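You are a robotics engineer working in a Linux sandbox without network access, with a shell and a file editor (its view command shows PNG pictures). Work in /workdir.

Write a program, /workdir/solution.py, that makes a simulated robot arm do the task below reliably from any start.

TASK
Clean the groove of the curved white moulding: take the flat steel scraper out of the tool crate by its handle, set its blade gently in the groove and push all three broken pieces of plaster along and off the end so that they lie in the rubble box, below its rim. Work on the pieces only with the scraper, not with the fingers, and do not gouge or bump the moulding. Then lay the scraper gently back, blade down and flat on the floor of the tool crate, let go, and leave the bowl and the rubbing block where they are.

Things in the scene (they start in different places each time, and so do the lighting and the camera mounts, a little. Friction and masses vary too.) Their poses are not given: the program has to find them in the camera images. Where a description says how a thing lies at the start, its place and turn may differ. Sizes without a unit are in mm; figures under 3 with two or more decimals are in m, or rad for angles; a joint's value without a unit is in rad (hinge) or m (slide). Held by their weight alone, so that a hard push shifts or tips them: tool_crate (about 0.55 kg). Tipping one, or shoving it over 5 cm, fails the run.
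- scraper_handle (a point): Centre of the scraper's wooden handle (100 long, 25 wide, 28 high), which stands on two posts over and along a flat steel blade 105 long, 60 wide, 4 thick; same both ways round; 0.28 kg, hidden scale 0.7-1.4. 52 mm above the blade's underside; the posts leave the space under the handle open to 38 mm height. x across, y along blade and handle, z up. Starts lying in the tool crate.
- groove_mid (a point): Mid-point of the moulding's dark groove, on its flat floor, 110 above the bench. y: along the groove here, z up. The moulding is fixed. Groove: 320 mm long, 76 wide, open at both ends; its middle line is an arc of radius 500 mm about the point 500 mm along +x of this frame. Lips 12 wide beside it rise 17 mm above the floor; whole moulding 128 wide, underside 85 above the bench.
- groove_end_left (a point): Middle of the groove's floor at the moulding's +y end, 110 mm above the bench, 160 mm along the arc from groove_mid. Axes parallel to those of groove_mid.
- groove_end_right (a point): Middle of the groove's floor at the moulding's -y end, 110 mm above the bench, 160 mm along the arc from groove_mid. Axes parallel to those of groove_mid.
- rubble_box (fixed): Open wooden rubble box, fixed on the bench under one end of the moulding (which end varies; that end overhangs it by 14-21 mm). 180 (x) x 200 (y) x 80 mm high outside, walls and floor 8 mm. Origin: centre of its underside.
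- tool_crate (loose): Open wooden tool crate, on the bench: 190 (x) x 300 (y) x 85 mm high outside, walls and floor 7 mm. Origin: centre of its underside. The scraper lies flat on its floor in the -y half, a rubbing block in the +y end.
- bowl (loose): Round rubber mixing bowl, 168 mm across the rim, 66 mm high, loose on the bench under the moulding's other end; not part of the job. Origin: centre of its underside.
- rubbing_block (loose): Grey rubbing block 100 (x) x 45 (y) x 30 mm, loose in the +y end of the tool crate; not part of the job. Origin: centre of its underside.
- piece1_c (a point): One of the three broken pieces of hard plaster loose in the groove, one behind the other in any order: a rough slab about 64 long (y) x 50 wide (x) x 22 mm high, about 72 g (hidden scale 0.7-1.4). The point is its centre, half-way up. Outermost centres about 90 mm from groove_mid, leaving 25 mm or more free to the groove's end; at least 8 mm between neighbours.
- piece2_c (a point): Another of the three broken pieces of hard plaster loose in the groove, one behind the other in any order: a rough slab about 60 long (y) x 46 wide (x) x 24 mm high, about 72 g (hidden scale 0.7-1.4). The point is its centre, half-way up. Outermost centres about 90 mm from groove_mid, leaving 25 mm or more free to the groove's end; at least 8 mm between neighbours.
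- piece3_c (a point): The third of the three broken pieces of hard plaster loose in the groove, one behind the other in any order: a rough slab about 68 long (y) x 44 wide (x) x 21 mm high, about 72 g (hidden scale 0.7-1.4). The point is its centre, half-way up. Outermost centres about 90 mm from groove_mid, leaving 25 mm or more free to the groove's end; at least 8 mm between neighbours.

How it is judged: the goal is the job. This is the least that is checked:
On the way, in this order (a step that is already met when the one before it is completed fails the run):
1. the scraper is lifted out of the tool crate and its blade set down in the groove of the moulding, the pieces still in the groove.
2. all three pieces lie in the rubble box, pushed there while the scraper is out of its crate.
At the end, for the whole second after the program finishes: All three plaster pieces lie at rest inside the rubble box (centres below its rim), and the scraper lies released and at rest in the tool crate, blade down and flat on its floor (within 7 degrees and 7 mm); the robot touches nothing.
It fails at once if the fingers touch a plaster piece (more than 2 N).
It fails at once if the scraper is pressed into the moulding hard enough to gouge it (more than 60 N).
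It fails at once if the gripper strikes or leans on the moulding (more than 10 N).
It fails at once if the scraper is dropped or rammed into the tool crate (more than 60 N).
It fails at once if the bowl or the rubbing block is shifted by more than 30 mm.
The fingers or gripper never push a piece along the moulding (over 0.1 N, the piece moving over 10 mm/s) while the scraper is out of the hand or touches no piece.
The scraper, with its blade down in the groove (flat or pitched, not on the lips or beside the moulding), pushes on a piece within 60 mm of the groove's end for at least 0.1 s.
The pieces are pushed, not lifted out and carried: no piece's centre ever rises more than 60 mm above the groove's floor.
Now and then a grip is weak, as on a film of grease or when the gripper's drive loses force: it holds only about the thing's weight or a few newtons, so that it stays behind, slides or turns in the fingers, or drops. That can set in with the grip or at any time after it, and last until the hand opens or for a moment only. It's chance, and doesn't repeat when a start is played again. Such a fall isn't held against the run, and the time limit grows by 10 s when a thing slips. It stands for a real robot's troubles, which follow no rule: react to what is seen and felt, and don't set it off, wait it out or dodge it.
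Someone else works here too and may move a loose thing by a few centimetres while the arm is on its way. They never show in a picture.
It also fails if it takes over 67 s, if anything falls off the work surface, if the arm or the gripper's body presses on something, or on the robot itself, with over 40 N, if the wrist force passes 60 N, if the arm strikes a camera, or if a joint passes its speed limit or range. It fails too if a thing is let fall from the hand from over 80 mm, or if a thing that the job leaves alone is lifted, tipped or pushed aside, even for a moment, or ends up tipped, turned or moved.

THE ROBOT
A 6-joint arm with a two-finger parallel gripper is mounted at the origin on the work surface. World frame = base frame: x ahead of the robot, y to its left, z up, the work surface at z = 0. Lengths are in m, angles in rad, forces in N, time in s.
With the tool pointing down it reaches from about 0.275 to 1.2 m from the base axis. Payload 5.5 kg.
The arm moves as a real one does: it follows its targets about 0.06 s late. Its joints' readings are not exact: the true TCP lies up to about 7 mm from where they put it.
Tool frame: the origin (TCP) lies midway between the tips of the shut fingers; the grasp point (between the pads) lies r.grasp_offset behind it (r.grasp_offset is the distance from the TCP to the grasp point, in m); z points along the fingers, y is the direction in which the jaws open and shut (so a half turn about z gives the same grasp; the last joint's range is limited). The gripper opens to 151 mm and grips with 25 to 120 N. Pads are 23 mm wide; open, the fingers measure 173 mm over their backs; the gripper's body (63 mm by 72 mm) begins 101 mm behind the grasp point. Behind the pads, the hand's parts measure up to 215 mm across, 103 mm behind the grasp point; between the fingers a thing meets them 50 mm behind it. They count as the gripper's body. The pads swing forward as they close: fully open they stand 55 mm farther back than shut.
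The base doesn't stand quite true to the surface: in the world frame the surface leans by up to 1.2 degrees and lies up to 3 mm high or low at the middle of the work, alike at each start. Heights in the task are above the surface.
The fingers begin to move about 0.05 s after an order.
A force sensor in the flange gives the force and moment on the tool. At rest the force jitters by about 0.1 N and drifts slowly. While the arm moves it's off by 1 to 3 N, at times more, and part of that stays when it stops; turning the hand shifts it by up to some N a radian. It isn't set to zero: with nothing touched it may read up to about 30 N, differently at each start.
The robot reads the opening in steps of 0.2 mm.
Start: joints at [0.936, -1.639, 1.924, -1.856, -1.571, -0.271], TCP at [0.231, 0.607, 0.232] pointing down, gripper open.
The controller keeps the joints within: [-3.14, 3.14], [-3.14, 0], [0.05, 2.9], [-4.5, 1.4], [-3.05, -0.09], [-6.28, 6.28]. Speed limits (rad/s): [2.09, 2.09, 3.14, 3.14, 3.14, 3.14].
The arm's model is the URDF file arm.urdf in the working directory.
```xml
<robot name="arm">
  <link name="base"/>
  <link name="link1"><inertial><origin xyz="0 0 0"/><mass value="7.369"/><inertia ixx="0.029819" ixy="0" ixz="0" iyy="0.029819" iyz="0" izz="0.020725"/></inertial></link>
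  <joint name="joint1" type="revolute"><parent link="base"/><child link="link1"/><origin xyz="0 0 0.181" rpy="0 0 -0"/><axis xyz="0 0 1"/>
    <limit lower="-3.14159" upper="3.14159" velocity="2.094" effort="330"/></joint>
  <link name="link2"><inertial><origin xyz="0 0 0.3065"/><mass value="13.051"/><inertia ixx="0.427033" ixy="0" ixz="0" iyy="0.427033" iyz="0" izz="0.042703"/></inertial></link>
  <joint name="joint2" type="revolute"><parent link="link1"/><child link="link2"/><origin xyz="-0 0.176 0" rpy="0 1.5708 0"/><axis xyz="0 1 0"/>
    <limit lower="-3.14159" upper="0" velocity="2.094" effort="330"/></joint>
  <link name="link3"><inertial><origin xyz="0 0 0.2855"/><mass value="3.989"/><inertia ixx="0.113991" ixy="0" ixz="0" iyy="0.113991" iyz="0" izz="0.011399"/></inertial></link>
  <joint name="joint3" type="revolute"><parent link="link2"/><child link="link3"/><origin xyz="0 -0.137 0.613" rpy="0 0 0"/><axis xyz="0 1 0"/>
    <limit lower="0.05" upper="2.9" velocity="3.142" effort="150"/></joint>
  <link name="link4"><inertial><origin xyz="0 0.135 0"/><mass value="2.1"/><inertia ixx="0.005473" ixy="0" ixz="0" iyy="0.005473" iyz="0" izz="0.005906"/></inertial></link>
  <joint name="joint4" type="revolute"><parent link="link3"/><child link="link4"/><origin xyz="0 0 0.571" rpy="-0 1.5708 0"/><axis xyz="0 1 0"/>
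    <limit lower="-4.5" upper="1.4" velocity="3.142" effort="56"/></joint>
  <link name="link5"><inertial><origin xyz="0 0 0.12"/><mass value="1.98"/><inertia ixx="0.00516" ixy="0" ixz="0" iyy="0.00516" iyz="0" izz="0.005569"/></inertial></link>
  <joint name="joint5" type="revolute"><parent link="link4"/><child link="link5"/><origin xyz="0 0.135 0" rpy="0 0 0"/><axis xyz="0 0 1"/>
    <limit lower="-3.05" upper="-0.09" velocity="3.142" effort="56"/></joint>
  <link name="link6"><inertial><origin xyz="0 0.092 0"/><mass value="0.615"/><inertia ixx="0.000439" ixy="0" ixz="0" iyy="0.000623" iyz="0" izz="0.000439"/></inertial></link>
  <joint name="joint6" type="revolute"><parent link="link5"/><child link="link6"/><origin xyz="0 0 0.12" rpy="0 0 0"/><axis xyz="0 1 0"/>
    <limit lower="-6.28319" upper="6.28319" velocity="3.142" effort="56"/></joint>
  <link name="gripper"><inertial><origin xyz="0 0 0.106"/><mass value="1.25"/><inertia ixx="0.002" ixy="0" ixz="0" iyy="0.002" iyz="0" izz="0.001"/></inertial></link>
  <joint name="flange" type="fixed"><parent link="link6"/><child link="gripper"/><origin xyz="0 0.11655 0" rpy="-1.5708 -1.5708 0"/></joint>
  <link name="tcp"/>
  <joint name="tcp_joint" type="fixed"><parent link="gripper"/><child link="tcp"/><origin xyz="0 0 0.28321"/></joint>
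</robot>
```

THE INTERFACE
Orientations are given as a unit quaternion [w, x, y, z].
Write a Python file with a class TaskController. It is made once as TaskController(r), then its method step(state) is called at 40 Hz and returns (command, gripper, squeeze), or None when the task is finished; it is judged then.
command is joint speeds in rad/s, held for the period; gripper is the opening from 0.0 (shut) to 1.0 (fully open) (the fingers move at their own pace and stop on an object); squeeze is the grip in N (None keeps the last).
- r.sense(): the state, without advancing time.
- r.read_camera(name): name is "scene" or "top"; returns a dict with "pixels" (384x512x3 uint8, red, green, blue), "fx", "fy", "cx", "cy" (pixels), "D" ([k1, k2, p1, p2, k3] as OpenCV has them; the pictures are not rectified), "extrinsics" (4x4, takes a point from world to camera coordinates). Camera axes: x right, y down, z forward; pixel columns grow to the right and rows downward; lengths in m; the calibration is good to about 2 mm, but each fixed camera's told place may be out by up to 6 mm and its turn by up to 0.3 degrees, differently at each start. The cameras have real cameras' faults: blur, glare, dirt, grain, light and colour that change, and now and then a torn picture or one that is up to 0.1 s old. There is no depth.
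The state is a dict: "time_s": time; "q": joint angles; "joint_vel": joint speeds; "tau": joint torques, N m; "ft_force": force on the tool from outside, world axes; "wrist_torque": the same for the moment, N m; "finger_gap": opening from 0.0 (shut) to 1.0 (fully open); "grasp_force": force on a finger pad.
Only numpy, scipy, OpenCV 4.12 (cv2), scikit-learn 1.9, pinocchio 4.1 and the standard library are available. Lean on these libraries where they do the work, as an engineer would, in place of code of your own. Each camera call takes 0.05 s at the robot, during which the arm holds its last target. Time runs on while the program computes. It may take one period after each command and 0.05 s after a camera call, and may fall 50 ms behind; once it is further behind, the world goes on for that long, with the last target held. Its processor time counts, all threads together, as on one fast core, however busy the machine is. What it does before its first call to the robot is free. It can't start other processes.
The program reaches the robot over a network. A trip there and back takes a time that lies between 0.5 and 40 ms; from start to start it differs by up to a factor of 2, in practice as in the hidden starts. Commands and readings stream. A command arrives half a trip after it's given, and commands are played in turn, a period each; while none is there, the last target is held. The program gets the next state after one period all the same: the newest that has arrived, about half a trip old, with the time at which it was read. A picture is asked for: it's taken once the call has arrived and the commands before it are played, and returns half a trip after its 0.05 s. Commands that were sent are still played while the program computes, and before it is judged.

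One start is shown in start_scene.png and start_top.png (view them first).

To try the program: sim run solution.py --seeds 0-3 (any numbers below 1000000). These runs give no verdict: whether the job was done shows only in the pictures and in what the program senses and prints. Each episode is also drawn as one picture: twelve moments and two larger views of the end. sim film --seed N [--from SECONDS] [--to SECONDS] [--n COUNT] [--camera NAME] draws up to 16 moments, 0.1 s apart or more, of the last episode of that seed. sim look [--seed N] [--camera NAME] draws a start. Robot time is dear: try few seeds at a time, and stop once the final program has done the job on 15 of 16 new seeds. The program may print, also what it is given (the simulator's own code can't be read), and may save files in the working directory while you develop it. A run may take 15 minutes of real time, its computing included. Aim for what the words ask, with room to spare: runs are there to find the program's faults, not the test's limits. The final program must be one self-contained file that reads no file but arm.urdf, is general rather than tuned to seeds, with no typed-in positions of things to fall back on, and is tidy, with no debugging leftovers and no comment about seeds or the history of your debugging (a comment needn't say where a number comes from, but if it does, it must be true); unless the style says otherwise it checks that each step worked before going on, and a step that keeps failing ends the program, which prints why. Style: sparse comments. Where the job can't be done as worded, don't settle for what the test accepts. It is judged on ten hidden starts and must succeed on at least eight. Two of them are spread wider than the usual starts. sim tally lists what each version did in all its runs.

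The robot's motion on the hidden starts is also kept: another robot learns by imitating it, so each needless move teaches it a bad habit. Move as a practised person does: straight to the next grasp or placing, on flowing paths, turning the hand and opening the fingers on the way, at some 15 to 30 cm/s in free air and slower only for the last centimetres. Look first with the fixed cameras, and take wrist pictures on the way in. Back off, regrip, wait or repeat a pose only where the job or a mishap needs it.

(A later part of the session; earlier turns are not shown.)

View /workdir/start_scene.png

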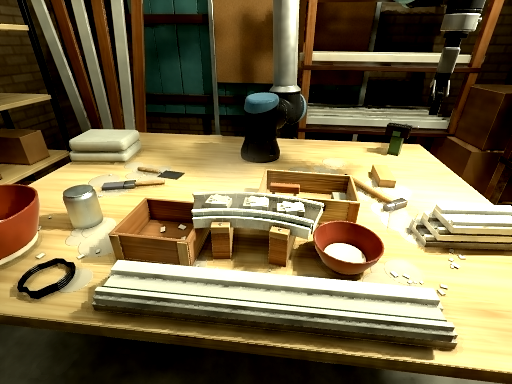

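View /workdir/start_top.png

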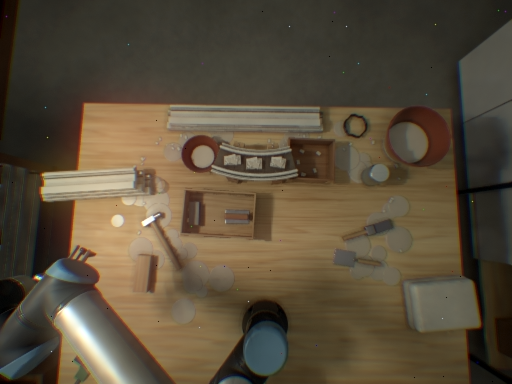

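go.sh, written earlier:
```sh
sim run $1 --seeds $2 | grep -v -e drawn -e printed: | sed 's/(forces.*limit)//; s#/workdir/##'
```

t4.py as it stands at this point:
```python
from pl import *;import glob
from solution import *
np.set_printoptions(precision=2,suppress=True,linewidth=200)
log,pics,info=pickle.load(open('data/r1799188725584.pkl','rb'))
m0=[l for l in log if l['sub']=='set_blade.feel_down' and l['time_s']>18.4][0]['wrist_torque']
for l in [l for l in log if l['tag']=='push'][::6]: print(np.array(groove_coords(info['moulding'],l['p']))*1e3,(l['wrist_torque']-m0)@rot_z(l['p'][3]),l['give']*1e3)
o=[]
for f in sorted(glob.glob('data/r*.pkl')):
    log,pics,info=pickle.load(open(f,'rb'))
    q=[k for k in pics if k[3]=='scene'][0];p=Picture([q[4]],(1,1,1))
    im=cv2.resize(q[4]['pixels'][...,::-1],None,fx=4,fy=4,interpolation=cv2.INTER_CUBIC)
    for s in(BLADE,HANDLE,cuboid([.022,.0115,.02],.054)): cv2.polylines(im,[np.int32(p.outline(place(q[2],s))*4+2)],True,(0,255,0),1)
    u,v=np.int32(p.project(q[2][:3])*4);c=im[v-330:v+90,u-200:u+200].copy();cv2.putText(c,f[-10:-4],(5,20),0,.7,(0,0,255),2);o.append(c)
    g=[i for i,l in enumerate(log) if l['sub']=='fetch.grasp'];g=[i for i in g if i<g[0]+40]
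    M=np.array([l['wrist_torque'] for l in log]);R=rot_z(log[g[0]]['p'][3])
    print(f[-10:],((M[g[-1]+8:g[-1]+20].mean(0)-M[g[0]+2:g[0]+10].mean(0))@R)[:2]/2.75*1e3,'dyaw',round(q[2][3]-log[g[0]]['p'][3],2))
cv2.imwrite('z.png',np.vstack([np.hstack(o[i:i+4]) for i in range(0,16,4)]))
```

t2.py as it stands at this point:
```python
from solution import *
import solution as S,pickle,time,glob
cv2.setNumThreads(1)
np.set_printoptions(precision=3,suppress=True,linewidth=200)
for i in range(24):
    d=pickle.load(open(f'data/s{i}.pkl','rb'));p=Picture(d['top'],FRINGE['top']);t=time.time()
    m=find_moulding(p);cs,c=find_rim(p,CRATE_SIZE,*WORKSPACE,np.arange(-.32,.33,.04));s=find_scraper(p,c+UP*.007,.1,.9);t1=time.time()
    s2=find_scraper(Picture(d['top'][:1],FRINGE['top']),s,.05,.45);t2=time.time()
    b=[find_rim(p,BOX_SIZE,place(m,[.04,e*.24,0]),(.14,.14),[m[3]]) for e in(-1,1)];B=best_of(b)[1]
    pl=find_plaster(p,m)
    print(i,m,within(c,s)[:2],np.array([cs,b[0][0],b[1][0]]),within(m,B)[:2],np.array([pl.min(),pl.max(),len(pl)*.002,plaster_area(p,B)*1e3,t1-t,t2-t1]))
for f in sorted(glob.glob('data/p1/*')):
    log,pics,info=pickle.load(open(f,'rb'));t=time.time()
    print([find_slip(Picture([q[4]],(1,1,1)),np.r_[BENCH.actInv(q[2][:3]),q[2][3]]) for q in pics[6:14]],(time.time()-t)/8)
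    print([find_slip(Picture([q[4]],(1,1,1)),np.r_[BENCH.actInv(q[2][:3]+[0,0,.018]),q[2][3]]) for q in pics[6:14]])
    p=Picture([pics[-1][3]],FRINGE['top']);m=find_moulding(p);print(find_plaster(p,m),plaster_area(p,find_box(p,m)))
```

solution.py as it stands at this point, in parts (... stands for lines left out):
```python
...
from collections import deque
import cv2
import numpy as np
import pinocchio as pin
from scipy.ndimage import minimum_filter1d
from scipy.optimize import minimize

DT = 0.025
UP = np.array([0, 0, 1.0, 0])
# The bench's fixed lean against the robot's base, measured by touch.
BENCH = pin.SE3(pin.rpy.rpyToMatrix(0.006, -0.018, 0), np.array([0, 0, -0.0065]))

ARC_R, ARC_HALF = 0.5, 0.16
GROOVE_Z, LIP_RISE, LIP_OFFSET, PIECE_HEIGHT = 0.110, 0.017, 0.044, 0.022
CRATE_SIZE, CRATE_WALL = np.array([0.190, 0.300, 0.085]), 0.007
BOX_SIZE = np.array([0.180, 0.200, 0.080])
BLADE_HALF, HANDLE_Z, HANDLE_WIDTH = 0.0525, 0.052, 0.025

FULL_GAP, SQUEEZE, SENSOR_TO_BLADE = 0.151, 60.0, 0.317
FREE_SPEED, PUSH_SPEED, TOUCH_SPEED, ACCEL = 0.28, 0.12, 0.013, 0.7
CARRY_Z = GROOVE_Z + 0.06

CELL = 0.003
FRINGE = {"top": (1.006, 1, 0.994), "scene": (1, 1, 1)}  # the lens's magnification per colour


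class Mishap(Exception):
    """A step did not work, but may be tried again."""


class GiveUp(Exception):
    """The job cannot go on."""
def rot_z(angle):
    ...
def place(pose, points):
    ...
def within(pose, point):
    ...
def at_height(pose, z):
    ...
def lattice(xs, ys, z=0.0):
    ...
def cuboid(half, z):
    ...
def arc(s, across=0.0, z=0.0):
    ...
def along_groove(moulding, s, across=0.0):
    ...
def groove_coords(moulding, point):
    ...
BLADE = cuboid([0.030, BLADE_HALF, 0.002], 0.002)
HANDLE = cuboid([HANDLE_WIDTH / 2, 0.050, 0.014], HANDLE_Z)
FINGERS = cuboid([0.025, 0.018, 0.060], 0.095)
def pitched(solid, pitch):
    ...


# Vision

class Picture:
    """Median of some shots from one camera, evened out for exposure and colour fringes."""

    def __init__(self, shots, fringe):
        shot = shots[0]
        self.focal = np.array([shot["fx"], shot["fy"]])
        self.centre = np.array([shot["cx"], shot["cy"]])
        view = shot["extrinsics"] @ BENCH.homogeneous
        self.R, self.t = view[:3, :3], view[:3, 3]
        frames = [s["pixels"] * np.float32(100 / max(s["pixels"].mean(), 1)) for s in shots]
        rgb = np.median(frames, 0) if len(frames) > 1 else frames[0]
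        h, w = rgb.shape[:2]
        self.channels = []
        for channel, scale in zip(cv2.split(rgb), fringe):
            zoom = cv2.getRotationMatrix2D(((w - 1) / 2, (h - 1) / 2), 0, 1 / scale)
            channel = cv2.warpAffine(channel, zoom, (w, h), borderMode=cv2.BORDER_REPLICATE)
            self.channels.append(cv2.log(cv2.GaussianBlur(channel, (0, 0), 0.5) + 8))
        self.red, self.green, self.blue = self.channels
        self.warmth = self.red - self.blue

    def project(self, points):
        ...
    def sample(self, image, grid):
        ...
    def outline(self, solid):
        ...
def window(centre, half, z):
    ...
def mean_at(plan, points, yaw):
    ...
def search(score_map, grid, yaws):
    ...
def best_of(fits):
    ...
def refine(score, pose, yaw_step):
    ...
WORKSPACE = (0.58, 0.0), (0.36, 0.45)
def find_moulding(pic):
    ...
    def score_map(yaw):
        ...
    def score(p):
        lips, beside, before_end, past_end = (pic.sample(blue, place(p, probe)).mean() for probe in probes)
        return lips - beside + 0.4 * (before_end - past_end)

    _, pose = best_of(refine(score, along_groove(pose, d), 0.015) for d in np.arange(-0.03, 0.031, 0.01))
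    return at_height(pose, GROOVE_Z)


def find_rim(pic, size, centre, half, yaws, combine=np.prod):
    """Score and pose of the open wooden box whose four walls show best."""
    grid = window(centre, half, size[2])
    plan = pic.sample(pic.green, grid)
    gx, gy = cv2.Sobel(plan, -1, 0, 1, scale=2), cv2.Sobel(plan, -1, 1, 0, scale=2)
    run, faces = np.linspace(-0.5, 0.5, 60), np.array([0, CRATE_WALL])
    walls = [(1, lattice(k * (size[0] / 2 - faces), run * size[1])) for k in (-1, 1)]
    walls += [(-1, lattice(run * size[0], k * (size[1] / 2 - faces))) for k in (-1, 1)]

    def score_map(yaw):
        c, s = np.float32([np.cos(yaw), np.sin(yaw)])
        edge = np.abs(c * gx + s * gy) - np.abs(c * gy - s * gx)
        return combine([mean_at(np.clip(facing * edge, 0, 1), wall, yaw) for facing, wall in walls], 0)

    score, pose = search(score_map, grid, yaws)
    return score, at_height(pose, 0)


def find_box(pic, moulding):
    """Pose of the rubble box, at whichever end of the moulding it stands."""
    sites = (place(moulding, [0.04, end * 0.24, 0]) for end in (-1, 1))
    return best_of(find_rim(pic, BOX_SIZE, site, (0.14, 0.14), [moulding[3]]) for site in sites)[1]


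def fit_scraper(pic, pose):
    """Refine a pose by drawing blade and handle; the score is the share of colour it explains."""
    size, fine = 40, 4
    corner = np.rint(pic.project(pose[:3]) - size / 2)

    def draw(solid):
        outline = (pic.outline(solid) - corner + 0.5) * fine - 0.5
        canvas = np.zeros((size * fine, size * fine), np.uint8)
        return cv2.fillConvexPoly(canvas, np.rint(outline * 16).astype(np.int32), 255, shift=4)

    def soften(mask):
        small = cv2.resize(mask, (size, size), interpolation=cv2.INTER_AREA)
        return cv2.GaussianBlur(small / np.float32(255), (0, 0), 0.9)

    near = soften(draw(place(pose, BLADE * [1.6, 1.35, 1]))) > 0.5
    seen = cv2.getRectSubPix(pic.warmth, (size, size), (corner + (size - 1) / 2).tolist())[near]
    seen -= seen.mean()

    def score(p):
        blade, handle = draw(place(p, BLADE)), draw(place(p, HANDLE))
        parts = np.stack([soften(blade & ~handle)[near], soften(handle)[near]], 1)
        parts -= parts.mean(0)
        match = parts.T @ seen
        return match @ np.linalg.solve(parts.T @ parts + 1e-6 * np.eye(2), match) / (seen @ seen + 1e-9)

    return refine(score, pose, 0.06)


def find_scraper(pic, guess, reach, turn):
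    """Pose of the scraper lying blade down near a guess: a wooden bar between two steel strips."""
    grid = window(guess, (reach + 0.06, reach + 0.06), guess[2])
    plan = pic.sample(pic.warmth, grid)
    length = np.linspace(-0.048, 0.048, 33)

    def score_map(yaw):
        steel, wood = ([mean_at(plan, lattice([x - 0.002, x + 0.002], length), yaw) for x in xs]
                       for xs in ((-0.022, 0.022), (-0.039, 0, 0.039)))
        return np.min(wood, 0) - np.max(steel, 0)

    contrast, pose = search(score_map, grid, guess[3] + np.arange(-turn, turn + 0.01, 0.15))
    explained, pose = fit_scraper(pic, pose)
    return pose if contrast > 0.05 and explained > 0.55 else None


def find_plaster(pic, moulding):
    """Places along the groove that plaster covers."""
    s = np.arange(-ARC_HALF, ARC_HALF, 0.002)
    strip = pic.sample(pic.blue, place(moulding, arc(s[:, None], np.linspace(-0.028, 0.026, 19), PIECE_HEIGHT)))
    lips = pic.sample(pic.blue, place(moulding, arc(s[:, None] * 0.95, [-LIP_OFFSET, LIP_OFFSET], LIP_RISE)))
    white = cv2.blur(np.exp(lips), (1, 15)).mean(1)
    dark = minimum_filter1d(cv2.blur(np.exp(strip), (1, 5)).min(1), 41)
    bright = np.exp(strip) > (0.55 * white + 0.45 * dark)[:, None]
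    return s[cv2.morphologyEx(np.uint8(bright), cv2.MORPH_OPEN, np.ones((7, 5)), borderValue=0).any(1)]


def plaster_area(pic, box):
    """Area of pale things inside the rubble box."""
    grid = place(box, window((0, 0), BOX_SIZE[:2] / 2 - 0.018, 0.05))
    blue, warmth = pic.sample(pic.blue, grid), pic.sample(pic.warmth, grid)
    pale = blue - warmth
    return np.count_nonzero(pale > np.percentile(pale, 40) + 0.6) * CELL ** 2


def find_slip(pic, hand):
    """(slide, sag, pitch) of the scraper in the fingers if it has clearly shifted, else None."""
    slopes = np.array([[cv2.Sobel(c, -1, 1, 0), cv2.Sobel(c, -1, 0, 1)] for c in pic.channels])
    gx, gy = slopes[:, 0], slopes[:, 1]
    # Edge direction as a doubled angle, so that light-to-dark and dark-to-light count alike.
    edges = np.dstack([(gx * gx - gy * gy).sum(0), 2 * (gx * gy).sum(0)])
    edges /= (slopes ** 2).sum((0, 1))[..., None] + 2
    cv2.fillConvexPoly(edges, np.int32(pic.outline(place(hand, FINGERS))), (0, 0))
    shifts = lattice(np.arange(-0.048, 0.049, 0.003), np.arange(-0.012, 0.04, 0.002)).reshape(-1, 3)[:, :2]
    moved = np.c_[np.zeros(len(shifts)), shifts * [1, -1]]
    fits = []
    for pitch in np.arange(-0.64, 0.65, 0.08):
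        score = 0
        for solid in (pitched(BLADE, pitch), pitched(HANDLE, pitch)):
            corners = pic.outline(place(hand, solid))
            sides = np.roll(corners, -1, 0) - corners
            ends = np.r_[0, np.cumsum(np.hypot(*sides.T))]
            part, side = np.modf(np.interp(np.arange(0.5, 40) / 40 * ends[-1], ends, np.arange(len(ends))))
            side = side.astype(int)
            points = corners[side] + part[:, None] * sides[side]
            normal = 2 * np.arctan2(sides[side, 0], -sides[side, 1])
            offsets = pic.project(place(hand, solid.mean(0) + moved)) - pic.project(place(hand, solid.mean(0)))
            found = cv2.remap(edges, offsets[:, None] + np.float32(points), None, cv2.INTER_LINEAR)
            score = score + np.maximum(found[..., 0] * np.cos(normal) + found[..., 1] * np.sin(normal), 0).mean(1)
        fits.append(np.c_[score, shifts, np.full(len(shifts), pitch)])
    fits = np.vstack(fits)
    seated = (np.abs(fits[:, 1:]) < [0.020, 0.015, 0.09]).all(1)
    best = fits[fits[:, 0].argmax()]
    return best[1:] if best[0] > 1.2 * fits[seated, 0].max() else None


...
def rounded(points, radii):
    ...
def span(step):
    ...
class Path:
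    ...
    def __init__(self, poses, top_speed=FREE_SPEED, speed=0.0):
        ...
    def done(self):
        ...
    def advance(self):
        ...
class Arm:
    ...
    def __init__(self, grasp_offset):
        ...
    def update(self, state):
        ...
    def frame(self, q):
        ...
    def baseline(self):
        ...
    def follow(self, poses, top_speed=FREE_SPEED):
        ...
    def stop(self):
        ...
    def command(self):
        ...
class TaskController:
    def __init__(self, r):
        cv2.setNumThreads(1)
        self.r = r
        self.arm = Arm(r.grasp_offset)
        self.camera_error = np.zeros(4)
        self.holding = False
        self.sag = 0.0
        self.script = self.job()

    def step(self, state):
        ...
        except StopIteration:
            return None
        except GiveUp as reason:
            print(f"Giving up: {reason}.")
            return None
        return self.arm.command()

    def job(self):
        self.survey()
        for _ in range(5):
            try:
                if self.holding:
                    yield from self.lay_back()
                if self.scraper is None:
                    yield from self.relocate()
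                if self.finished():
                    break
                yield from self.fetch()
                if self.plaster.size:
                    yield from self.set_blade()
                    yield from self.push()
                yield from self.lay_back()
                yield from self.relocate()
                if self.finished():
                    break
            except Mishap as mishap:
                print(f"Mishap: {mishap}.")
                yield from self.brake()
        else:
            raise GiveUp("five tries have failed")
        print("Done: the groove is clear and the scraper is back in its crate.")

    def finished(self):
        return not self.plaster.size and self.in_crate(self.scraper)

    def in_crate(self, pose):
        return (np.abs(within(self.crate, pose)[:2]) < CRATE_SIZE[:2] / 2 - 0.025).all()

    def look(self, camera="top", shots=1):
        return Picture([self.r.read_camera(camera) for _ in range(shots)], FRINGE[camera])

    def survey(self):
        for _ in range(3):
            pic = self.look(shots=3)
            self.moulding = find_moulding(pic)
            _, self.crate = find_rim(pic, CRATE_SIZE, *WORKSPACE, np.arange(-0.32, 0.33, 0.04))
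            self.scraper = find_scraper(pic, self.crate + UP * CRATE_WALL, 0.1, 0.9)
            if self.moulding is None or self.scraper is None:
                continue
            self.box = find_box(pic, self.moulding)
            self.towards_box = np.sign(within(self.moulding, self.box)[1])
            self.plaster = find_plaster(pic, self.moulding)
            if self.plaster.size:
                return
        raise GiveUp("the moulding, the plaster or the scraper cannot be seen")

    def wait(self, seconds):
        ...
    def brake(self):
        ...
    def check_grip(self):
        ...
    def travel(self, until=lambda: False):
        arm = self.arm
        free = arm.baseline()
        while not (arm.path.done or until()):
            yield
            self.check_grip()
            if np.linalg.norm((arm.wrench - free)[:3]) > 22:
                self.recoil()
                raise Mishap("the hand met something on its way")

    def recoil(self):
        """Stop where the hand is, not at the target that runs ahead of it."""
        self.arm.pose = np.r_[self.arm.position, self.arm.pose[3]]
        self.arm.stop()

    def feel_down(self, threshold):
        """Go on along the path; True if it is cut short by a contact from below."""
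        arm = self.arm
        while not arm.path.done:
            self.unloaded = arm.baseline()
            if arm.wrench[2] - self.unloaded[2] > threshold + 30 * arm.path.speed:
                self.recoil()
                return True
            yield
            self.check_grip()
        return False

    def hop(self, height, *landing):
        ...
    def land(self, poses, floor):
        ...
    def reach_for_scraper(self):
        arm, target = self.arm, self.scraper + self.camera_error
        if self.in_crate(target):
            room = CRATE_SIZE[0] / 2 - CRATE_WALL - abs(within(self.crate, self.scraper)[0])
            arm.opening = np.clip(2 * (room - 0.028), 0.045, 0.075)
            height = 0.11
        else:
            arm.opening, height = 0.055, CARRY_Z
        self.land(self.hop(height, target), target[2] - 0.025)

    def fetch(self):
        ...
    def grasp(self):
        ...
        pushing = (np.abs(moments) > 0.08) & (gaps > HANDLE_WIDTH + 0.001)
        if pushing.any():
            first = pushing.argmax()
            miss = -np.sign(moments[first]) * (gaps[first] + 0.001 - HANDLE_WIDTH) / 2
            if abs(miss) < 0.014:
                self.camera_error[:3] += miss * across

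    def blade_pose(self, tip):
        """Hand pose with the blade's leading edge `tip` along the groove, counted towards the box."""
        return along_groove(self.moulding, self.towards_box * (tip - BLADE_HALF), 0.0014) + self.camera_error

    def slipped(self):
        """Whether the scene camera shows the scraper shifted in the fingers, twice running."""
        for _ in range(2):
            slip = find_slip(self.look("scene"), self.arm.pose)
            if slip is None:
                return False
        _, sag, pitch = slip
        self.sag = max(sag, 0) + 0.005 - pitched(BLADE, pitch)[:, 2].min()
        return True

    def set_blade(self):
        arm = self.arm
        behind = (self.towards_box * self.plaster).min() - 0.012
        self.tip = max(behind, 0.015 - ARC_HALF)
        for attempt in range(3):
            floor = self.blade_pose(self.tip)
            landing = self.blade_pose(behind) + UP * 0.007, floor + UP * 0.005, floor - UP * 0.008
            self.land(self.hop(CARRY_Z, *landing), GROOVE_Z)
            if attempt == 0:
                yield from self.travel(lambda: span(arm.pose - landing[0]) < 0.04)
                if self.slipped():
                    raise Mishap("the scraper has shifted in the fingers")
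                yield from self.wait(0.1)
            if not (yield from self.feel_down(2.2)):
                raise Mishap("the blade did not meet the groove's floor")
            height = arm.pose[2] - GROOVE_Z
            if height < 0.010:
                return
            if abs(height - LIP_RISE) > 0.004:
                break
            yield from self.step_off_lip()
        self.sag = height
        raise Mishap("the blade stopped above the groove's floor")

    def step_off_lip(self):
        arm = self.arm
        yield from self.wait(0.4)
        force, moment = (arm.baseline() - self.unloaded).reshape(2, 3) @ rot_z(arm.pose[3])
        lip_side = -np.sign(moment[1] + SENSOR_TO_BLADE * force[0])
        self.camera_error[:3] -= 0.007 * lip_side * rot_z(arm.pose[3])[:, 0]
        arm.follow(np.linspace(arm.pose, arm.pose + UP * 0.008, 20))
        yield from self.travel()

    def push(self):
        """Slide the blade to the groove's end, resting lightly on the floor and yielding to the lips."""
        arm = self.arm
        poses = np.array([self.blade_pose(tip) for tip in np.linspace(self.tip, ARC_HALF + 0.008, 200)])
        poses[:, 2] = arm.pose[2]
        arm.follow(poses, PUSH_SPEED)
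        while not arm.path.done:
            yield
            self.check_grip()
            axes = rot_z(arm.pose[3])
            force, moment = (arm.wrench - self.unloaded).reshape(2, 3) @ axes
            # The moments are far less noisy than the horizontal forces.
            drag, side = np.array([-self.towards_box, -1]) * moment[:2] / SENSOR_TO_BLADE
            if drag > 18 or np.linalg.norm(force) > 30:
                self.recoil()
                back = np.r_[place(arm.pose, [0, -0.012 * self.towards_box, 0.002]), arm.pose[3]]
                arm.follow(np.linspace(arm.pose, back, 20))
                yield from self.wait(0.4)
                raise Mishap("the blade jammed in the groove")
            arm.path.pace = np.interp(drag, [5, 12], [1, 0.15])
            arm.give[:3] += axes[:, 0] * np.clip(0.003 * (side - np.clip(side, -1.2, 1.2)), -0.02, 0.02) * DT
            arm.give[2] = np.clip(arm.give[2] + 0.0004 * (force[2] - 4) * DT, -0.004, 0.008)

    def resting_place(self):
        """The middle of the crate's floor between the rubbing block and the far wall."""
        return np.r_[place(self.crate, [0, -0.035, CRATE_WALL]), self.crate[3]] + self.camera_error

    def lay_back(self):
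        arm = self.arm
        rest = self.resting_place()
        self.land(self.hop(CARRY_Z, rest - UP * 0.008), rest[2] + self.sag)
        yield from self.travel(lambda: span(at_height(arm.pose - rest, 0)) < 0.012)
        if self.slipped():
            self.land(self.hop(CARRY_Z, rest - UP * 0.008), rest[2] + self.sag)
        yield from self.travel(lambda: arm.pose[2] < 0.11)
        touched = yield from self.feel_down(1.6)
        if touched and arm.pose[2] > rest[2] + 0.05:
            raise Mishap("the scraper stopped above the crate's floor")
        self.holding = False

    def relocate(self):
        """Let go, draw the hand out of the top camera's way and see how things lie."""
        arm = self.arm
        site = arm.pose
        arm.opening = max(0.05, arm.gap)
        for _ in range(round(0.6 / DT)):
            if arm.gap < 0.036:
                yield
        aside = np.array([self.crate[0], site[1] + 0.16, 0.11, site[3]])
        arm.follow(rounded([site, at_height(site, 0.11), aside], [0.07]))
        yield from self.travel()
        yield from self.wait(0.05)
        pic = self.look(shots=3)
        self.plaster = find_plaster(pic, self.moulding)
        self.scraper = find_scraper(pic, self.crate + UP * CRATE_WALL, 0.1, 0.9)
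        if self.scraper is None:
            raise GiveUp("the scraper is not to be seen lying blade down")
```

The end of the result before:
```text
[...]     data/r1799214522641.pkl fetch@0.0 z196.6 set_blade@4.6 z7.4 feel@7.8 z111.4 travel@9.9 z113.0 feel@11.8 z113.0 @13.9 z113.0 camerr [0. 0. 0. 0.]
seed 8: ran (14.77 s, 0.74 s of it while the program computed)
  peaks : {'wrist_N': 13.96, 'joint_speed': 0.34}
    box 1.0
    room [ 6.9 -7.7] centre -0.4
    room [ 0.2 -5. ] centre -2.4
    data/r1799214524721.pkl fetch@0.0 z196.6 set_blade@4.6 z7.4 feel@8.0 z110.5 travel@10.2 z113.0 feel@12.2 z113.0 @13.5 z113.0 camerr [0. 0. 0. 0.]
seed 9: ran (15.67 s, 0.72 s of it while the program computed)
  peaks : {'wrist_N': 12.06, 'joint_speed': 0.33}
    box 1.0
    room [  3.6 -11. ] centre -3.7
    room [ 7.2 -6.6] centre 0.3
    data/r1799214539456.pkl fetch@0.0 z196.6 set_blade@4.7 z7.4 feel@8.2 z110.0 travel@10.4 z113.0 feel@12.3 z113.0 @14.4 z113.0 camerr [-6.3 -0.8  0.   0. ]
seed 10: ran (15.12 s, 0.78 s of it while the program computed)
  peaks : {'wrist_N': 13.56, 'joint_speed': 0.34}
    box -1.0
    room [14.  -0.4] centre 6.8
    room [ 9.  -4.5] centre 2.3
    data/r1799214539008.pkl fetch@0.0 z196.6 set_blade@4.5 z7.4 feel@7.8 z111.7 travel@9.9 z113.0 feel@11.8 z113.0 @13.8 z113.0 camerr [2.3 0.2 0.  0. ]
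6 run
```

```bash
cd /workdir; mkdir -p data/pr; mv data/r*.pkl data/pr; python3 - <<'E'
s=open('solution.py').read()
s=s.replace('''def find_slip(pic, hand):
    """(slide, sag, pitch) of the scraper in the fingers if it has clearly shifted, else None."""''','''def find_seat(pic, hand):
    """How the scraper sits in the fingers: whether it has clearly shifted, its slide, sag and pitch."""''')
s=s.replace("np.arange(-0.048, 0.049, 0.003), np.arange(-0.012, 0.04, 0.002)","np.arange(-0.046, 0.047, 0.002), np.arange(-0.012, 0.04, 0.0025)")
s=s.replace('''    best = fits[fits[:, 0].argmax()]
    return best[1:] if best[0] > 1.2 * fits[seated, 0].max() else None
''','''    shifted = fits[:, 0].max() > 1.2 * fits[seated, 0].max()
    fits = fits if shifted else fits[seated]
    _, slide, sag, pitch = fits[fits[:, 0].argmax()]
    # Counting the slide from the dark finger cancels this camera's own error.
    ys = np.arange(-0.034, 0.0341, 0.001)
    face = pic.sample(pic.red, place(hand, lattice([0.018], ys, HANDLE_Z - sag + np.array([[-0.004], [0], [0.004]]))))
    step = np.gradient(np.exp(face).mean(0))
    finger = max((step[w:-w] * 0 + step[2 * w:] - step[:-2 * w]).max() for w in (12,))
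    fits = [best_of(zip(step[2 * w:] - step[:-2 * w], ys[w:-w])) for w in range(10, 17)]
    return shifted, slide - best_of(fits)[1], sag, pitch
''').replace("    finger = max((step[w:-w] * 0 + step[2 * w:] - step[:-2 * w]).max() for w in (12,))\n","")
open('solution.py','w').write(s)
E
cat > t5.py <<'E'
import glob,pickle
from solution import *
np.set_printoptions(precision=1,suppress=True,linewidth=200)
pr={'522103':(-1.9,0),'522760':(-.7,3.2),'522641':(6.9,2.4),'524721':(-.4,None),'539456':(-3.7,.3),'539008':(6.8,2.3)}
A=[];b=[]
for f in sorted(glob.glob('data/v1/r*.pkl'))+sorted(glob.glob('data/pr/r*.pkl')):
    log,pics,info=pickle.load(open(f,'rb'))
    S=[find_seat(Picture([q[4]],(1,1,1)),q[2]) for q in pics if q[3]=='scene']
    g=[l for l in log if l['sub']=='fetch.grasp'][0]['p']
    print(f[-10:],info['towards_box'],'y %.0f'%(g[1]*1e3),info['camera_error'][:1]*1e3,[(int(s[0]),np.array(s[1:])*1e3) for s in S])
    if f[-10:-4] in pr:
        k=info['towards_box'];m=info['moulding'];e=S[0][1]*1e3*rot_z(g[3])[:,1]
        for tip,c in zip((info['tip'],.06),pr[f[-10:-4]]):
            if c is None: continue
            p=along_groove(m,k*(tip-BLADE_HALF));ac=rot_z(p[3])[:,0];t=along_groove(m,k*(tip-.012)) if tip<0 else p
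            d=t-g;A.append([-d[1]*ac[0]+d[0]*ac[1],1]);b.append(c-e@ac);print('    lever %.2f resid %.1f'%(A[-1][0],b[-1]))
A=np.array(A);x=np.linalg.lstsq(A,b)[0];print(x,b-A@x)
E
python3 t5.py | sed 's/array//g'
```

```text
651968.pkl 1.0 y -8 [0.] [(0, ([-2., -2., -0.])), (0, ([ 0. , -4.5, -0. ]))]
652201.pkl 1.0 y -138 [-2.3] [(0, ([-8., 13., -0.])), (0, ([-3., -2., -0.]))]
652202.pkl 1.0 y -8 [2.3] [(0, ([-4., -7., -0.])), (0, ([-5. , -9.5, -0. ]))]
653158.pkl 1.0 y -89 [0.] [(0, ([ 1. ,  0.5, -0. ])), (0, ([ 1., -2., -0.]))]
665515.pkl 1.0 y 21 [0.] [(0, ([ 1.,  3., -0.])), (0, ([ 1., -2., -0.]))]
665790.pkl -1.0 y 40 [0.] [(0, ([-15. ,  -4.5,  80. ])), (0, ([-8. , -4.5, -0. ]))]
696097.pkl -1.0 y -95 [0.] [(0, ([-8.,  3., -0.])), (0, ([-10. ,   5.5,  -0. ]))]
696500.pkl 1.0 y -7 [-6.3] [(0, ([-4., -2., -0.])), (0, ([-6. , -4.5, -0. ]))]
696750.pkl 1.0 y 27 [6.2] [(0, ([-5. ,  0.5, -0. ])), (0, ([-8. , -4.5, -0. ]))]
697196.pkl -1.0 y 54 [2.3] [(0, ([-8. , -4.5, -0. ])), (0, ([-11.,  -2.,  -0.]))]
714268.pkl 1.0 y -5 [0.] [(0, ([-2.,  3., -0.])), (0, ([-3. ,  0.5, -0. ]))]
714489.pkl -1.0 y 10 [4.3] [(0, ([-1. ,  0.5, -0. ])), (0, ([ 0. ,  5.5, -0. ]))]
725584.pkl 1.0 y 55 [0.] [(0, ([-5.,  3., -0.])), (0, ([-5., -2., -0.])), (0, ([-5.,  3., -0.])), (0, ([-3., -2., -0.]))]
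730923.pkl 1.0 y 59 [-2.2] [(0, ([-3. ,  5.5, -0. ])), (0, ([ 0.,  3., -0.]))]
731872.pkl 1.0 y 26 [8.2] [(0, ([-5. ,  0.5, -0. ])), (0, ([-4., -2., -0.]))]
737430.pkl -1.0 y 91 [-4.3] [(0, ([-16.,  -2.,  80.])), (0, ([-7., -2., -0.]))]
522103.pkl 1.0 y -8 [0.] [(0, ([-2., -2., -0.]))]
    lever 0.20 resid -1.1
    lever -0.03 resid 0.1
522641.pkl -1.0 y 40 [0.] [(0, ([-15. ,  -4.5,  80. ]))]
    lever -0.19 resid 3.1
    lever 0.03 resid 4.3
522760.pkl 1.0 y -138 [-2.3] [(0, ([-9., 13., -0.]))]
    lever 0.19 resid 1.9
    lever -0.04 resid 2.4
524721.pkl 1.0 y 21 [0.] [(0, ([ 1.,  3., -0.]))]
    lever 0.24 resid -0.7
539008.pkl -1.0 y 54 [2.3] [(0, ([-20.,  -2.,  80.]))]
    lever -0.21 resid -3.3
    lever 0.01 resid -0.7
539456.pkl 1.0 y -7 [-6.3] [(0, ([-4., -2., -0.]))]
    lever 0.26 resid -2.5
    lever 0.05 resid 0.0
[-2.6  0.4] [-1.  -0.4  2.1  3.9  2.   1.9 -0.5 -4.3 -1.1 -2.2 -0.3]
```

```bash
cd /workdir; python3 - <<'E'
s=open('solution.py').read()
def rep(a,b):
    global s
    assert s.count(a)==1,(s.count(a),a)
    s=s.replace(a,b)
def sec(a,b,new):
    global s
    i=s.index(a); j=s.index(b,i) if b else len(s)
    s=s[:i]+new+s[j:]
rep('''FRINGE = {"top": (1.006, 1, 0.994), "scene": (1, 1, 1)}  # the lens's magnification per colour
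''','''FRINGE = {"top": (1.006, 1, 0.994), "scene": (1, 1, 1)}  # the lens's magnification per colour
TWIST = {"top": 0.01, "scene": 0.0}  # mean turn about the base axis between arm and picture
''')
rep("def __init__(self, shots, fringe):","def __init__(self, shots, camera):")
rep("self.R, self.t = view[:3, :3], view[:3, 3]","self.R, self.t = view[:3, :3] @ rot_z(TWIST[camera]), view[:3, 3]")
rep("zip(cv2.split(rgb), fringe)","zip(cv2.split(rgb), FRINGE[camera])")
sec("def find_box(","def fit_scraper(",'''def find_box(pic, moulding):
    """Pose of the rubble box: at the end with four straight walls, not the one with the red bowl."""
    fits = []
    for end in (-1, 1):
        site = place(moulding, [0.04, end * 0.24, 0])
        walls, pose = find_rim(pic, BOX_SIZE, site, (0.14, 0.14), [moulding[3]])
        redness = pic.sample(pic.red - 2 * pic.green + pic.blue, window(site, (0.08, 0.08), 0.06))
        fits.append((np.log(walls + 1e-3) - 3 * np.percentile(redness, 85), pose))
    return best_of(fits)[1]


def track_crate(pic, crate):
    """The crate's pose, which the arm may partly hide; unchanged unless it has clearly moved."""
    yaws = crate[3] + np.arange(-0.1, 0.11, 0.05)
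    grid, score_map = rim_scores(pic, CRATE_SIZE, crate, (0.16, 0.21), np.mean)
    far = np.linalg.norm(grid[..., :2] - crate[:2], axis=-1) > 0.012
    maps = {yaw: score_map(yaw) for yaw in yaws}
    moved, pose = search(lambda yaw: maps[yaw] * far, grid, yaws)
    stayed = max(scores[~far].max() for scores in maps.values())
    return at_height(pose, 0) if moved > max(1.1 * stayed, 0.45) else crate


''')
sec("def find_rim(","    grid = window(centre, half, size[2])",'''def rim_scores(pic, size, centre, half, combine):
    """A grid, and for each yaw a map on it of how well an open box's four walls show."""
''')
rep('''    score, pose = search(score_map, grid, yaws)
    return score, at_height(pose, 0)
''','''    return grid, score_map


def find_rim(pic, size, centre, half, yaws):
    grid, score_map = rim_scores(pic, size, centre, half, np.prod)
    score, pose = search(score_map, grid, yaws)
    return score, at_height(pose, 0)
''')
sec("def find_scraper(","def find_plaster(",'''def scraper_scores(plan, yaw, on_wood=True):
    """Contrast of a wooden bar between two steel strips, on wood or on a grey ground."""
    length = np.linspace(-0.048, 0.048, 32)

    def strip(x, ys=length):
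        return mean_at(plan, lattice([x - 0.002, x + 0.002], ys), yaw)

    warm = [strip(0, half) for half in np.split(length, 2)]
    grey = [strip(-0.022), strip(0.022)]
    if on_wood:
        warm += [strip(-0.039), strip(0.039)]
    return np.min(warm, 0) - np.max(grey, 0)


def find_scraper(pic, guess, reach, turn):
    """Pose of the scraper lying blade down on wood near a guess."""
    grid = window(guess, (reach + 0.06, reach + 0.06), guess[2])
    plan = pic.sample(pic.warmth, grid)
    yaws = guess[3] + np.arange(-turn, turn + 0.01, 0.15)
    contrast, pose = search(lambda yaw: scraper_scores(plan, yaw), grid, yaws)
    explained, pose = fit_scraper(pic, pose)
    return pose if contrast > 0.05 and explained > 0.55 else None


def find_fallen_scraper(pic, before, moulding):
    """Pose of the scraper lying blade down where nothing like it lay before."""
    grid = window(*WORKSPACE, HANDLE_Z)
    now, then = pic.sample(pic.warmth, grid), before.sample(before.warmth, grid)
    eye = np.r_[-pic.R.T @ pic.t, 0]
    fits = [(0.55, None)]
    for on_wood in (True, False):
        contrast, seen = search(
            lambda yaw: scraper_scores(now, yaw, on_wood) - np.maximum(scraper_scores(then, yaw, on_wood), 0),
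            grid, np.arange(-1.5, 1.6, 0.2))
        raised = seen + (eye - seen) * [1, 1, 0, 0] * GROOVE_Z / (eye[2] - seen[2])
        on_moulding = (np.abs(groove_coords(moulding, raised)) < [ARC_HALF, 0.06]).all()
        if contrast > 0.08:
            fits.append(fit_scraper(pic, at_height(raised, GROOVE_Z) if on_moulding else at_height(seen, CRATE_WALL)))
    return best_of(fits)[1]


''')
sec("def plaster_area(","    slopes = np.array",'''def plaster_gained(pic, before, box):
    """Area inside the rubble box that has turned pale."""
    grid = place(box, window((0, 0), BOX_SIZE[:2] / 2 - 0.01, 0.05))
    paler = pic.sample(pic.blue, grid) - before.sample(before.blue, grid)
    return np.count_nonzero(paler > np.percentile(paler, 35) + 0.2) * CELL ** 2


def find_slip(pic, hand, resting):
    """(slide, sag, pitch) of the scraper in the fingers if it has clearly shifted, else None.

    Resting in the groove it can only have slid, and a lip hides its blade.
    """
''')
sec("    shifts = lattice(","    moved = np.c_",'''    sags = np.arange(-0.012, 0.013 if resting else 0.04, 0.002)
    shifts = lattice(np.arange(-0.054, 0.055, 0.003), sags).reshape(-1, 3)[:, :2]
''')
rep("for pitch in np.arange(-0.64, 0.65, 0.08):","for pitch in [0] if resting else np.arange(-0.64, 0.65, 0.08):")
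rep("for solid in (pitched(BLADE, pitch), pitched(HANDLE, pitch)):","for solid in [HANDLE] if resting else [pitched(BLADE, pitch), pitched(HANDLE, pitch)]:")
sec("    shifted = fits[:, 0].max()","# Motion",'''    best = fits[fits[:, 0].argmax()]
    return best[1:] if best[0] > 1.2 * fits[seated, 0].max() else None


''')
sec("    def job(self):","    def in_crate(",'''    def job(self):
        self.survey()
        for _ in range(5):
            try:
                yield from self.attempt()
            except Mishap as mishap:
                print(f"Mishap: {mishap}.")
                yield from self.brake()
            if self.finished():
                break
        else:
            raise GiveUp("five tries have failed")
        if plaster_gained(self.last_view, self.first_view, self.box) < 0.003:
            raise GiveUp("the groove is clear, but too little plaster shows in the rubble box")
        print("Done: the plaster is in the rubble box and the scraper is back in its crate.")

    def attempt(self):
        """Do whatever is left of the job, starting with a fresh grip."""
        if self.holding:
            yield from self.lay_back()
        if self.scraper is None:
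            yield from self.stand_back()
        if self.finished():
            return
        yield from self.fetch()
        if self.plaster.size:
            yield from self.set_blade()
            yield from self.push()
        yield from self.lay_back()
        yield from self.stand_back()

    def finished(self):
        return not self.plaster.size and self.scraper is not None and self.in_crate(self.scraper)

''')
rep("for _ in range(shots)], FRINGE[camera])","for _ in range(shots)], camera)")
rep('''            pic = self.look(shots=3)
            self.moulding''','''            pic = self.first_view = self.look(shots=3)
            self.moulding''')
rep('''    def feel_down(self, threshold):''','''    def feel_down(self, threshold, until=lambda: False):''')
rep('''        while not arm.path.done:
            self.unloaded''','''        while not (arm.path.done or until()):
            self.unloaded''')
sec("    def blade_pose(","    def push(",'''    def blade_pose(self, tip):
        """Hand pose with the blade's leading edge `tip` along the groove, counted towards the box."""
        return along_groove(self.moulding, self.towards_box * (tip - BLADE_HALF), 0.002) + self.camera_error

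    def grip_weak(self):
        return self.arm.grip < 0.7 * SQUEEZE

    def slipped(self, resting=False):
        """Whether the scene camera shows the scraper shifted in the fingers, twice running."""
        for _ in range(2):
            slip = find_slip(self.look("scene"), self.arm.pose, resting)
            if slip is None:
                return False
        _, sag, pitch = slip
        self.sag = max(sag, 0) + 0.005 - pitched(BLADE, pitch)[:, 2].min()
        return True

    def set_blade(self):
        """Lower the blade's leading end onto the groove's floor, behind the last piece."""
        arm = self.arm
        behind = (self.towards_box * self.plaster).min() - 0.015
        self.tip = max(behind, 0.015 - ARC_HALF)
        for _ in range(3):
            floor = self.blade_pose(self.tip)
            landing = self.blade_pose(behind) + UP * 0.007, floor + UP * 0.005, floor - UP * 0.008
            self.land(self.hop(CARRY_Z, *landing), GROOVE_Z)
            if span(arm.pose - landing[0]) > 0.06:
                yield from self.travel(lambda: span(arm.pose - landing[0]) < 0.04 or self.grip_weak())
                if self.grip_weak() or self.slipped():
                    raise Mishap("the scraper is loose in the fingers")
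                yield from self.wait(0.1)
            touched = yield from self.feel_down(2.2, lambda: arm.pose[2] < GROOVE_Z + LIP_RISE + 0.003)
            self.free_moment = np.mean(list(arm.wrenches)[-3:], 0)[3:]
            if not (touched or (yield from self.feel_down(2.2))):
                raise Mishap("the blade did not meet the groove's floor")
            height = arm.pose[2] - GROOVE_Z
            if height < 0.008:
                return
            if height > LIP_RISE + 0.003:
                break
            yield from self.step_off_lip()
        self.sag = height
        raise Mishap("the blade stopped above the groove's floor")

    def shift(self, offset, speed=FREE_SPEED):
        """Start a short straight move, given in the hand's own frame."""
        here = self.arm.pose
        self.arm.follow(np.linspace(here, np.r_[place(here, offset), here[3]], 20), speed)

    def step_off_lip(self):
        """Draw the blade back a little: the twist from the friction tells which lip it rests on."""
        arm = self.arm
        self.shift([0, -0.005 * self.towards_box, 0], 0.02)
        yield from self.travel()
        twist = np.mean(list(arm.wrenches)[-4:], 0)[5] - self.free_moment[2]
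        self.camera_error[:3] -= 0.007 * np.sign(twist) * self.towards_box * rot_z(arm.pose[3])[:, 0]
        self.shift([0, 0, 0.012])
        yield from self.travel()

''')
rep("force, moment = (arm.wrench - self.unloaded).reshape(2, 3) @ axes","force, moment = (arm.wrench - np.r_[self.unloaded[:3], self.free_moment]).reshape(2, 3) @ axes")
sec("                back = np.r_[","                yield from self.wait(0.4)","                self.shift([0, -0.012 * self.towards_box, 0.002])\n")
rep('''(force[2] - 4) * DT, -0.004, 0.008)
''','''(force[2] - 4) * DT, -0.004, 0.008)
        if self.grip_weak() or self.slipped(resting=True):
            self.holding = False
            raise Mishap("the grip is too poor to carry the scraper back")
''')
sec("    def lay_back(",None,'''    def lay_back(self):
        arm = self.arm
        if track_crate(self.look(), self.crate) is not self.crate:
            self.crate = track_crate(self.look(shots=3), self.crate)
        rest = self.resting_place()
        self.land(self.hop(CARRY_Z + self.sag, rest - UP * 0.008), rest[2] + self.sag)
        yield from self.travel(lambda: span(at_height(arm.pose - rest, 0)) < 0.012)
        if arm.pose[2] > GROOVE_Z and self.slipped():
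            self.land(self.hop(CARRY_Z, rest - UP * 0.008), rest[2] + self.sag)
        yield from self.travel(lambda: arm.pose[2] < CLEAR_Z + self.sag)
        touched = yield from self.feel_down(1.6)
        if touched and arm.pose[2] > rest[2] + 0.055:
            raise Mishap("the scraper stopped above the crate's floor")
        self.holding = False

    def stand_back(self):
        """Let go, draw the hand out of the top camera's way and see how things lie."""
        arm = self.arm
        site = arm.pose
        arm.opening = max(0.05, arm.gap)
        for _ in range(round(0.6 / DT)):
            if arm.gap < 0.036:
                yield
        if self.in_crate(site):
            aside = np.array([self.crate[0], site[1] + 0.16, max(site[2], CLEAR_Z), site[3]])
        else:
            aside = np.array([self.crate[0], max(site[1], self.crate[1]) + 0.2, max(site[2], CARRY_Z), site[3]])
        arm.follow(rounded([site, at_height(site, aside[2]), aside], [max(aside[2] - site[2] - 0.035, 0.005)]))
        yield from self.travel()
        for _ in range(2):
            pic = self.last_view = self.look(shots=3)
            self.crate = track_crate(pic, self.crate)
            self.plaster = find_plaster(pic, self.moulding)
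            self.scraper = find_scraper(pic, self.crate + UP * CRATE_WALL, 0.1, 1.5)
            if self.scraper is None:
                self.scraper = find_fallen_scraper(pic, self.first_view, self.moulding)
            if self.scraper is not None:
                return
        raise GiveUp("the scraper is not to be seen lying blade down")
''')
rep("CARRY_Z = GROOVE_Z + 0.06","CLEAR_Z, CARRY_Z = CRATE_SIZE[2] + 0.025, GROOVE_Z + 0.06")
rep("            height = 0.11\n","            height = CLEAR_Z\n")
rep("rpyToMatrix(0.006, -0.018, 0)","rpyToMatrix(0.009, -0.018, 0)")
open('solution.py','w').write(s)
E
cat > t6.py <<'E'
import glob,pickle,time
from solution import *
cv2.setNumThreads(1)
np.set_printoptions(precision=2,suppress=True,linewidth=200)
o=[]
for i in range(24):
    p=Picture(pickle.load(open(f'data/s{i}.pkl','rb'))['top'],'top');m=find_moulding(p);k=np.sign(within(m,find_box(p,m))[1])
    r=[np.percentile(p.sample(p.red-2*p.green+p.blue,window(place(m,[.04,e*.24,0]),(.08,.08),.06)),85) for e in(k,-k)];o.append(r[1]-r[0])
print('bowl redder by',np.array(o))
for f in sorted(glob.glob('data/v1/r*.pkl')):
    log,pics,info=pickle.load(open(f,'rb'));P=lambda q:Picture([k[4] for k in q],'top');a,b=P(pics[:3]),P(pics[-3:])
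    m=find_moulding(a);c=find_rim(a,CRATE_SIZE,*WORKSPACE,np.arange(-.32,.33,.04))[1];t=time.time();same=track_crate(b,c) is c;t=time.time()-t
    print(f[-10:],'%.4f'%plaster_gained(b,a,find_box(a,m)),same,'%.3f'%t,[(track_crate(b,c+d)-c)[:2]*1e3 for d in([.03,0,0,0],[0,.03,0,0],[-.02,-.03,0,.05])],find_fallen_scraper(a,a,m))
E
python3 t6.py | sed s/array//g
cat > inj.txt <<'E'

_Dev=TaskController
class TaskController(_Dev):
    mode=MODE; fired=None
    def set_blade(s):
        if s.mode[0]=='lip' and not s.fired: s.fired=1; s.camera_error[0]+=s.mode[1]
        yield from super().set_blade()
    def step_off_lip(s):
        z=s.arm.pose[2];e=s.camera_error[0]
        yield from super().step_off_lip()
        print('lip z %.4f moved %.4f'%(z,s.camera_error[0]-e),np.round([l['wrist_torque'][2]-s.free_moment[2] for l in s.log[-22:-8]],3))
    def inject(s,out):
        if s.mode[0]=='drop':
            t=[l['time_s'] for l in s.log if l['tag']==s.mode[1]]
            if s.fired is None and t and t[-1]-t[0]>=s.mode[2]: s.fired=t[-1]; print('drop at',s.arm.pose.round(3))
            if s.fired and s.st['time_s']<s.fired+s.mode[3]: return out[0],.028/.151,out[2]
        return out
E
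cat > inj.sh <<'E'
(cat solution.py wrap.txt; echo "MODE=$1"; cat inj.txt) > inj.py; sh go.sh inj.py $2
E
sh inj.sh "('lip',.011)" 14-14; sh inj.sh "('lip',-.011)" 14-14;  sh inj.sh "('lip',.011)" 7-7; sh inj.sh "('lip',-.011)" 7-7
```

```text
bowl redder by [ 0.32  0.42  0.37  0.27  0.26  0.25  0.38 -0.57  0.24  0.33  0.3   0.18  0.37  0.25  0.22  0.26  0.32  0.36  0.36  0.37  0.38  0.37  0.36  0.36]
651968.pkl 0.0070 True 0.030 [([-1.,  3.]), ([-1.,  3.]), ([0., 3.])] None
652201.pkl 0.0122 True 0.026 [([2., 3.]), ([2., 3.]), ([0., 0.])] None
652202.pkl 0.0075 True 0.029 [([-1.,  0.]), ([-1.,  0.]), ([0., 0.])] None
653158.pkl 0.0062 True 0.027 [([2., 0.]), ([2., 0.]), ([0., 0.])] None
665515.pkl 0.0106 True 0.028 [([-1.,  3.]), ([-1.,  3.]), ([0., 3.])] None
665790.pkl 0.0092 True 0.028 [([8., 0.]), ([8., 0.]), ([0., 0.])] None
696097.pkl 0.0068 True 0.028 [([-4.,  0.]), ([-4.,  0.]), ([0., 0.])] None
696500.pkl 0.0075 True 0.027 [([5., 0.]), ([5., 0.]), ([0., 6.])] None
696750.pkl 0.0069 True 0.028 [([-7.,  0.]), ([-7.,  0.]), ([-6.,  0.])] None
697196.pkl 0.0088 True 0.029 [([-1.,  0.]), ([-1.,  0.]), ([0., 0.])] None
714268.pkl 0.0066 True 0.027 [([2., 0.]), ([2., 0.]), ([0., 0.])] None
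714489.pkl 0.0096 True 0.029 [([-1.,  0.]), ([-1.,  0.]), ([0., 0.])] None
725584.pkl 0.0061 True 0.027 [([2., 0.]), ([2., 0.]), ([0., 0.])] None
730923.pkl 0.0061 True 0.029 [([-1.,  3.]), ([-1.,  3.]), ([-3.,  3.])] None
731872.pkl 0.0064 True 0.030 [([-1.,  3.]), ([-1.,  3.]), ([0., 3.])] None
737430.pkl 0.0093 True 0.033 [([-1.,  0.]), ([-1.,  0.]), ([0., 0.])] None
seed 14: ran (18.38 s, 0.87 s of it while the program computed)
  peaks : {'wrist_N': 10.65, 'joint_speed': 0.34}
    lip z 0.1237 moved -0.0063 [ 0.171  0.141  0.056  0.028  0.028  0.025  0.032  0.028  0.037  0.045
      0.035  0.028  0.001 -0.011]
    Done: the plaster is in the rubble box and the scraper is back in its crate.
    data/r1799215033682.pkl attempt@0.0 z194.8 @16.8 z110.0 camerr [ 4.7 -3.1  0.   0. ]
1 run
seed 14: ran (17.37 s, 0.91 s of it while the program computed)
  peaks : {'wrist_N': 11.15, 'joint_speed': 0.36}
    Done: the plaster is in the rubble box and the scraper is back in its crate.
    data/r1799215050231.pkl attempt@0.0 z194.8 @15.8 z110.0 camerr [-11.   0.   0.   0.]
1 run
seed 7: ran (25.8 s, 2.25 s of it while the program computed)
  peaks : {'wrist_N': 29.61, 'joint_speed': 0.34}
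    lip z 0.1244 moved -0.0063 [-0.009 -0.054 -0.028 -0.02  -0.021 -0.017 -0.014 -0.018 -0.023 -0.019
     -0.018 -0.003  0.003  0.006]
    Mishap: the grip is too poor to carry the scraper back.
    Mishap: the hand met something on its way.
    Done: the plaster is in the rubble box and the scraper is back in its crate.
    data/r1799215073996.pkl attempt@0.0 z194.8 @24.2 z110.0 camerr [9.  3.8 0.  0. ]
1 run
seed 7: ran (30.65 s, 1.02 s of it while the program computed)
  peaks : {'wrist_N': 11.66, 'joint_speed': 0.34}
    lip z 0.1258 moved 0.0063 [-0.038 -0.037 -0.023 -0.026 -0.013 -0.009 -0.007 -0.001  0.006 -0.
     -0.004 -0.002  0.006  0.001]
    lip z 0.1254 moved 0.0063 [-0.086 -0.056 -0.018 -0.006 -0.003  0.002  0.003  0.005  0.004  0.003
      0.012  0.005  0.01   0.014]
    lip z 0.1253 moved 0.0063 [-0.124 -0.07  -0.015 -0.005 -0.002  0.001 -0.002  0.01   0.008  0.003
      0.011  0.004  0.005  0.007]
    Mishap: the blade stopped above the groove's floor.
    Done: the plaster is in the rubble box and the scraper is back in its crate.
    data/r1799215098747.pkl attempt@0.0 z194.8 @29.0 z110.0 camerr [ 1.6 -9.   0.   0. ]
1 run
```

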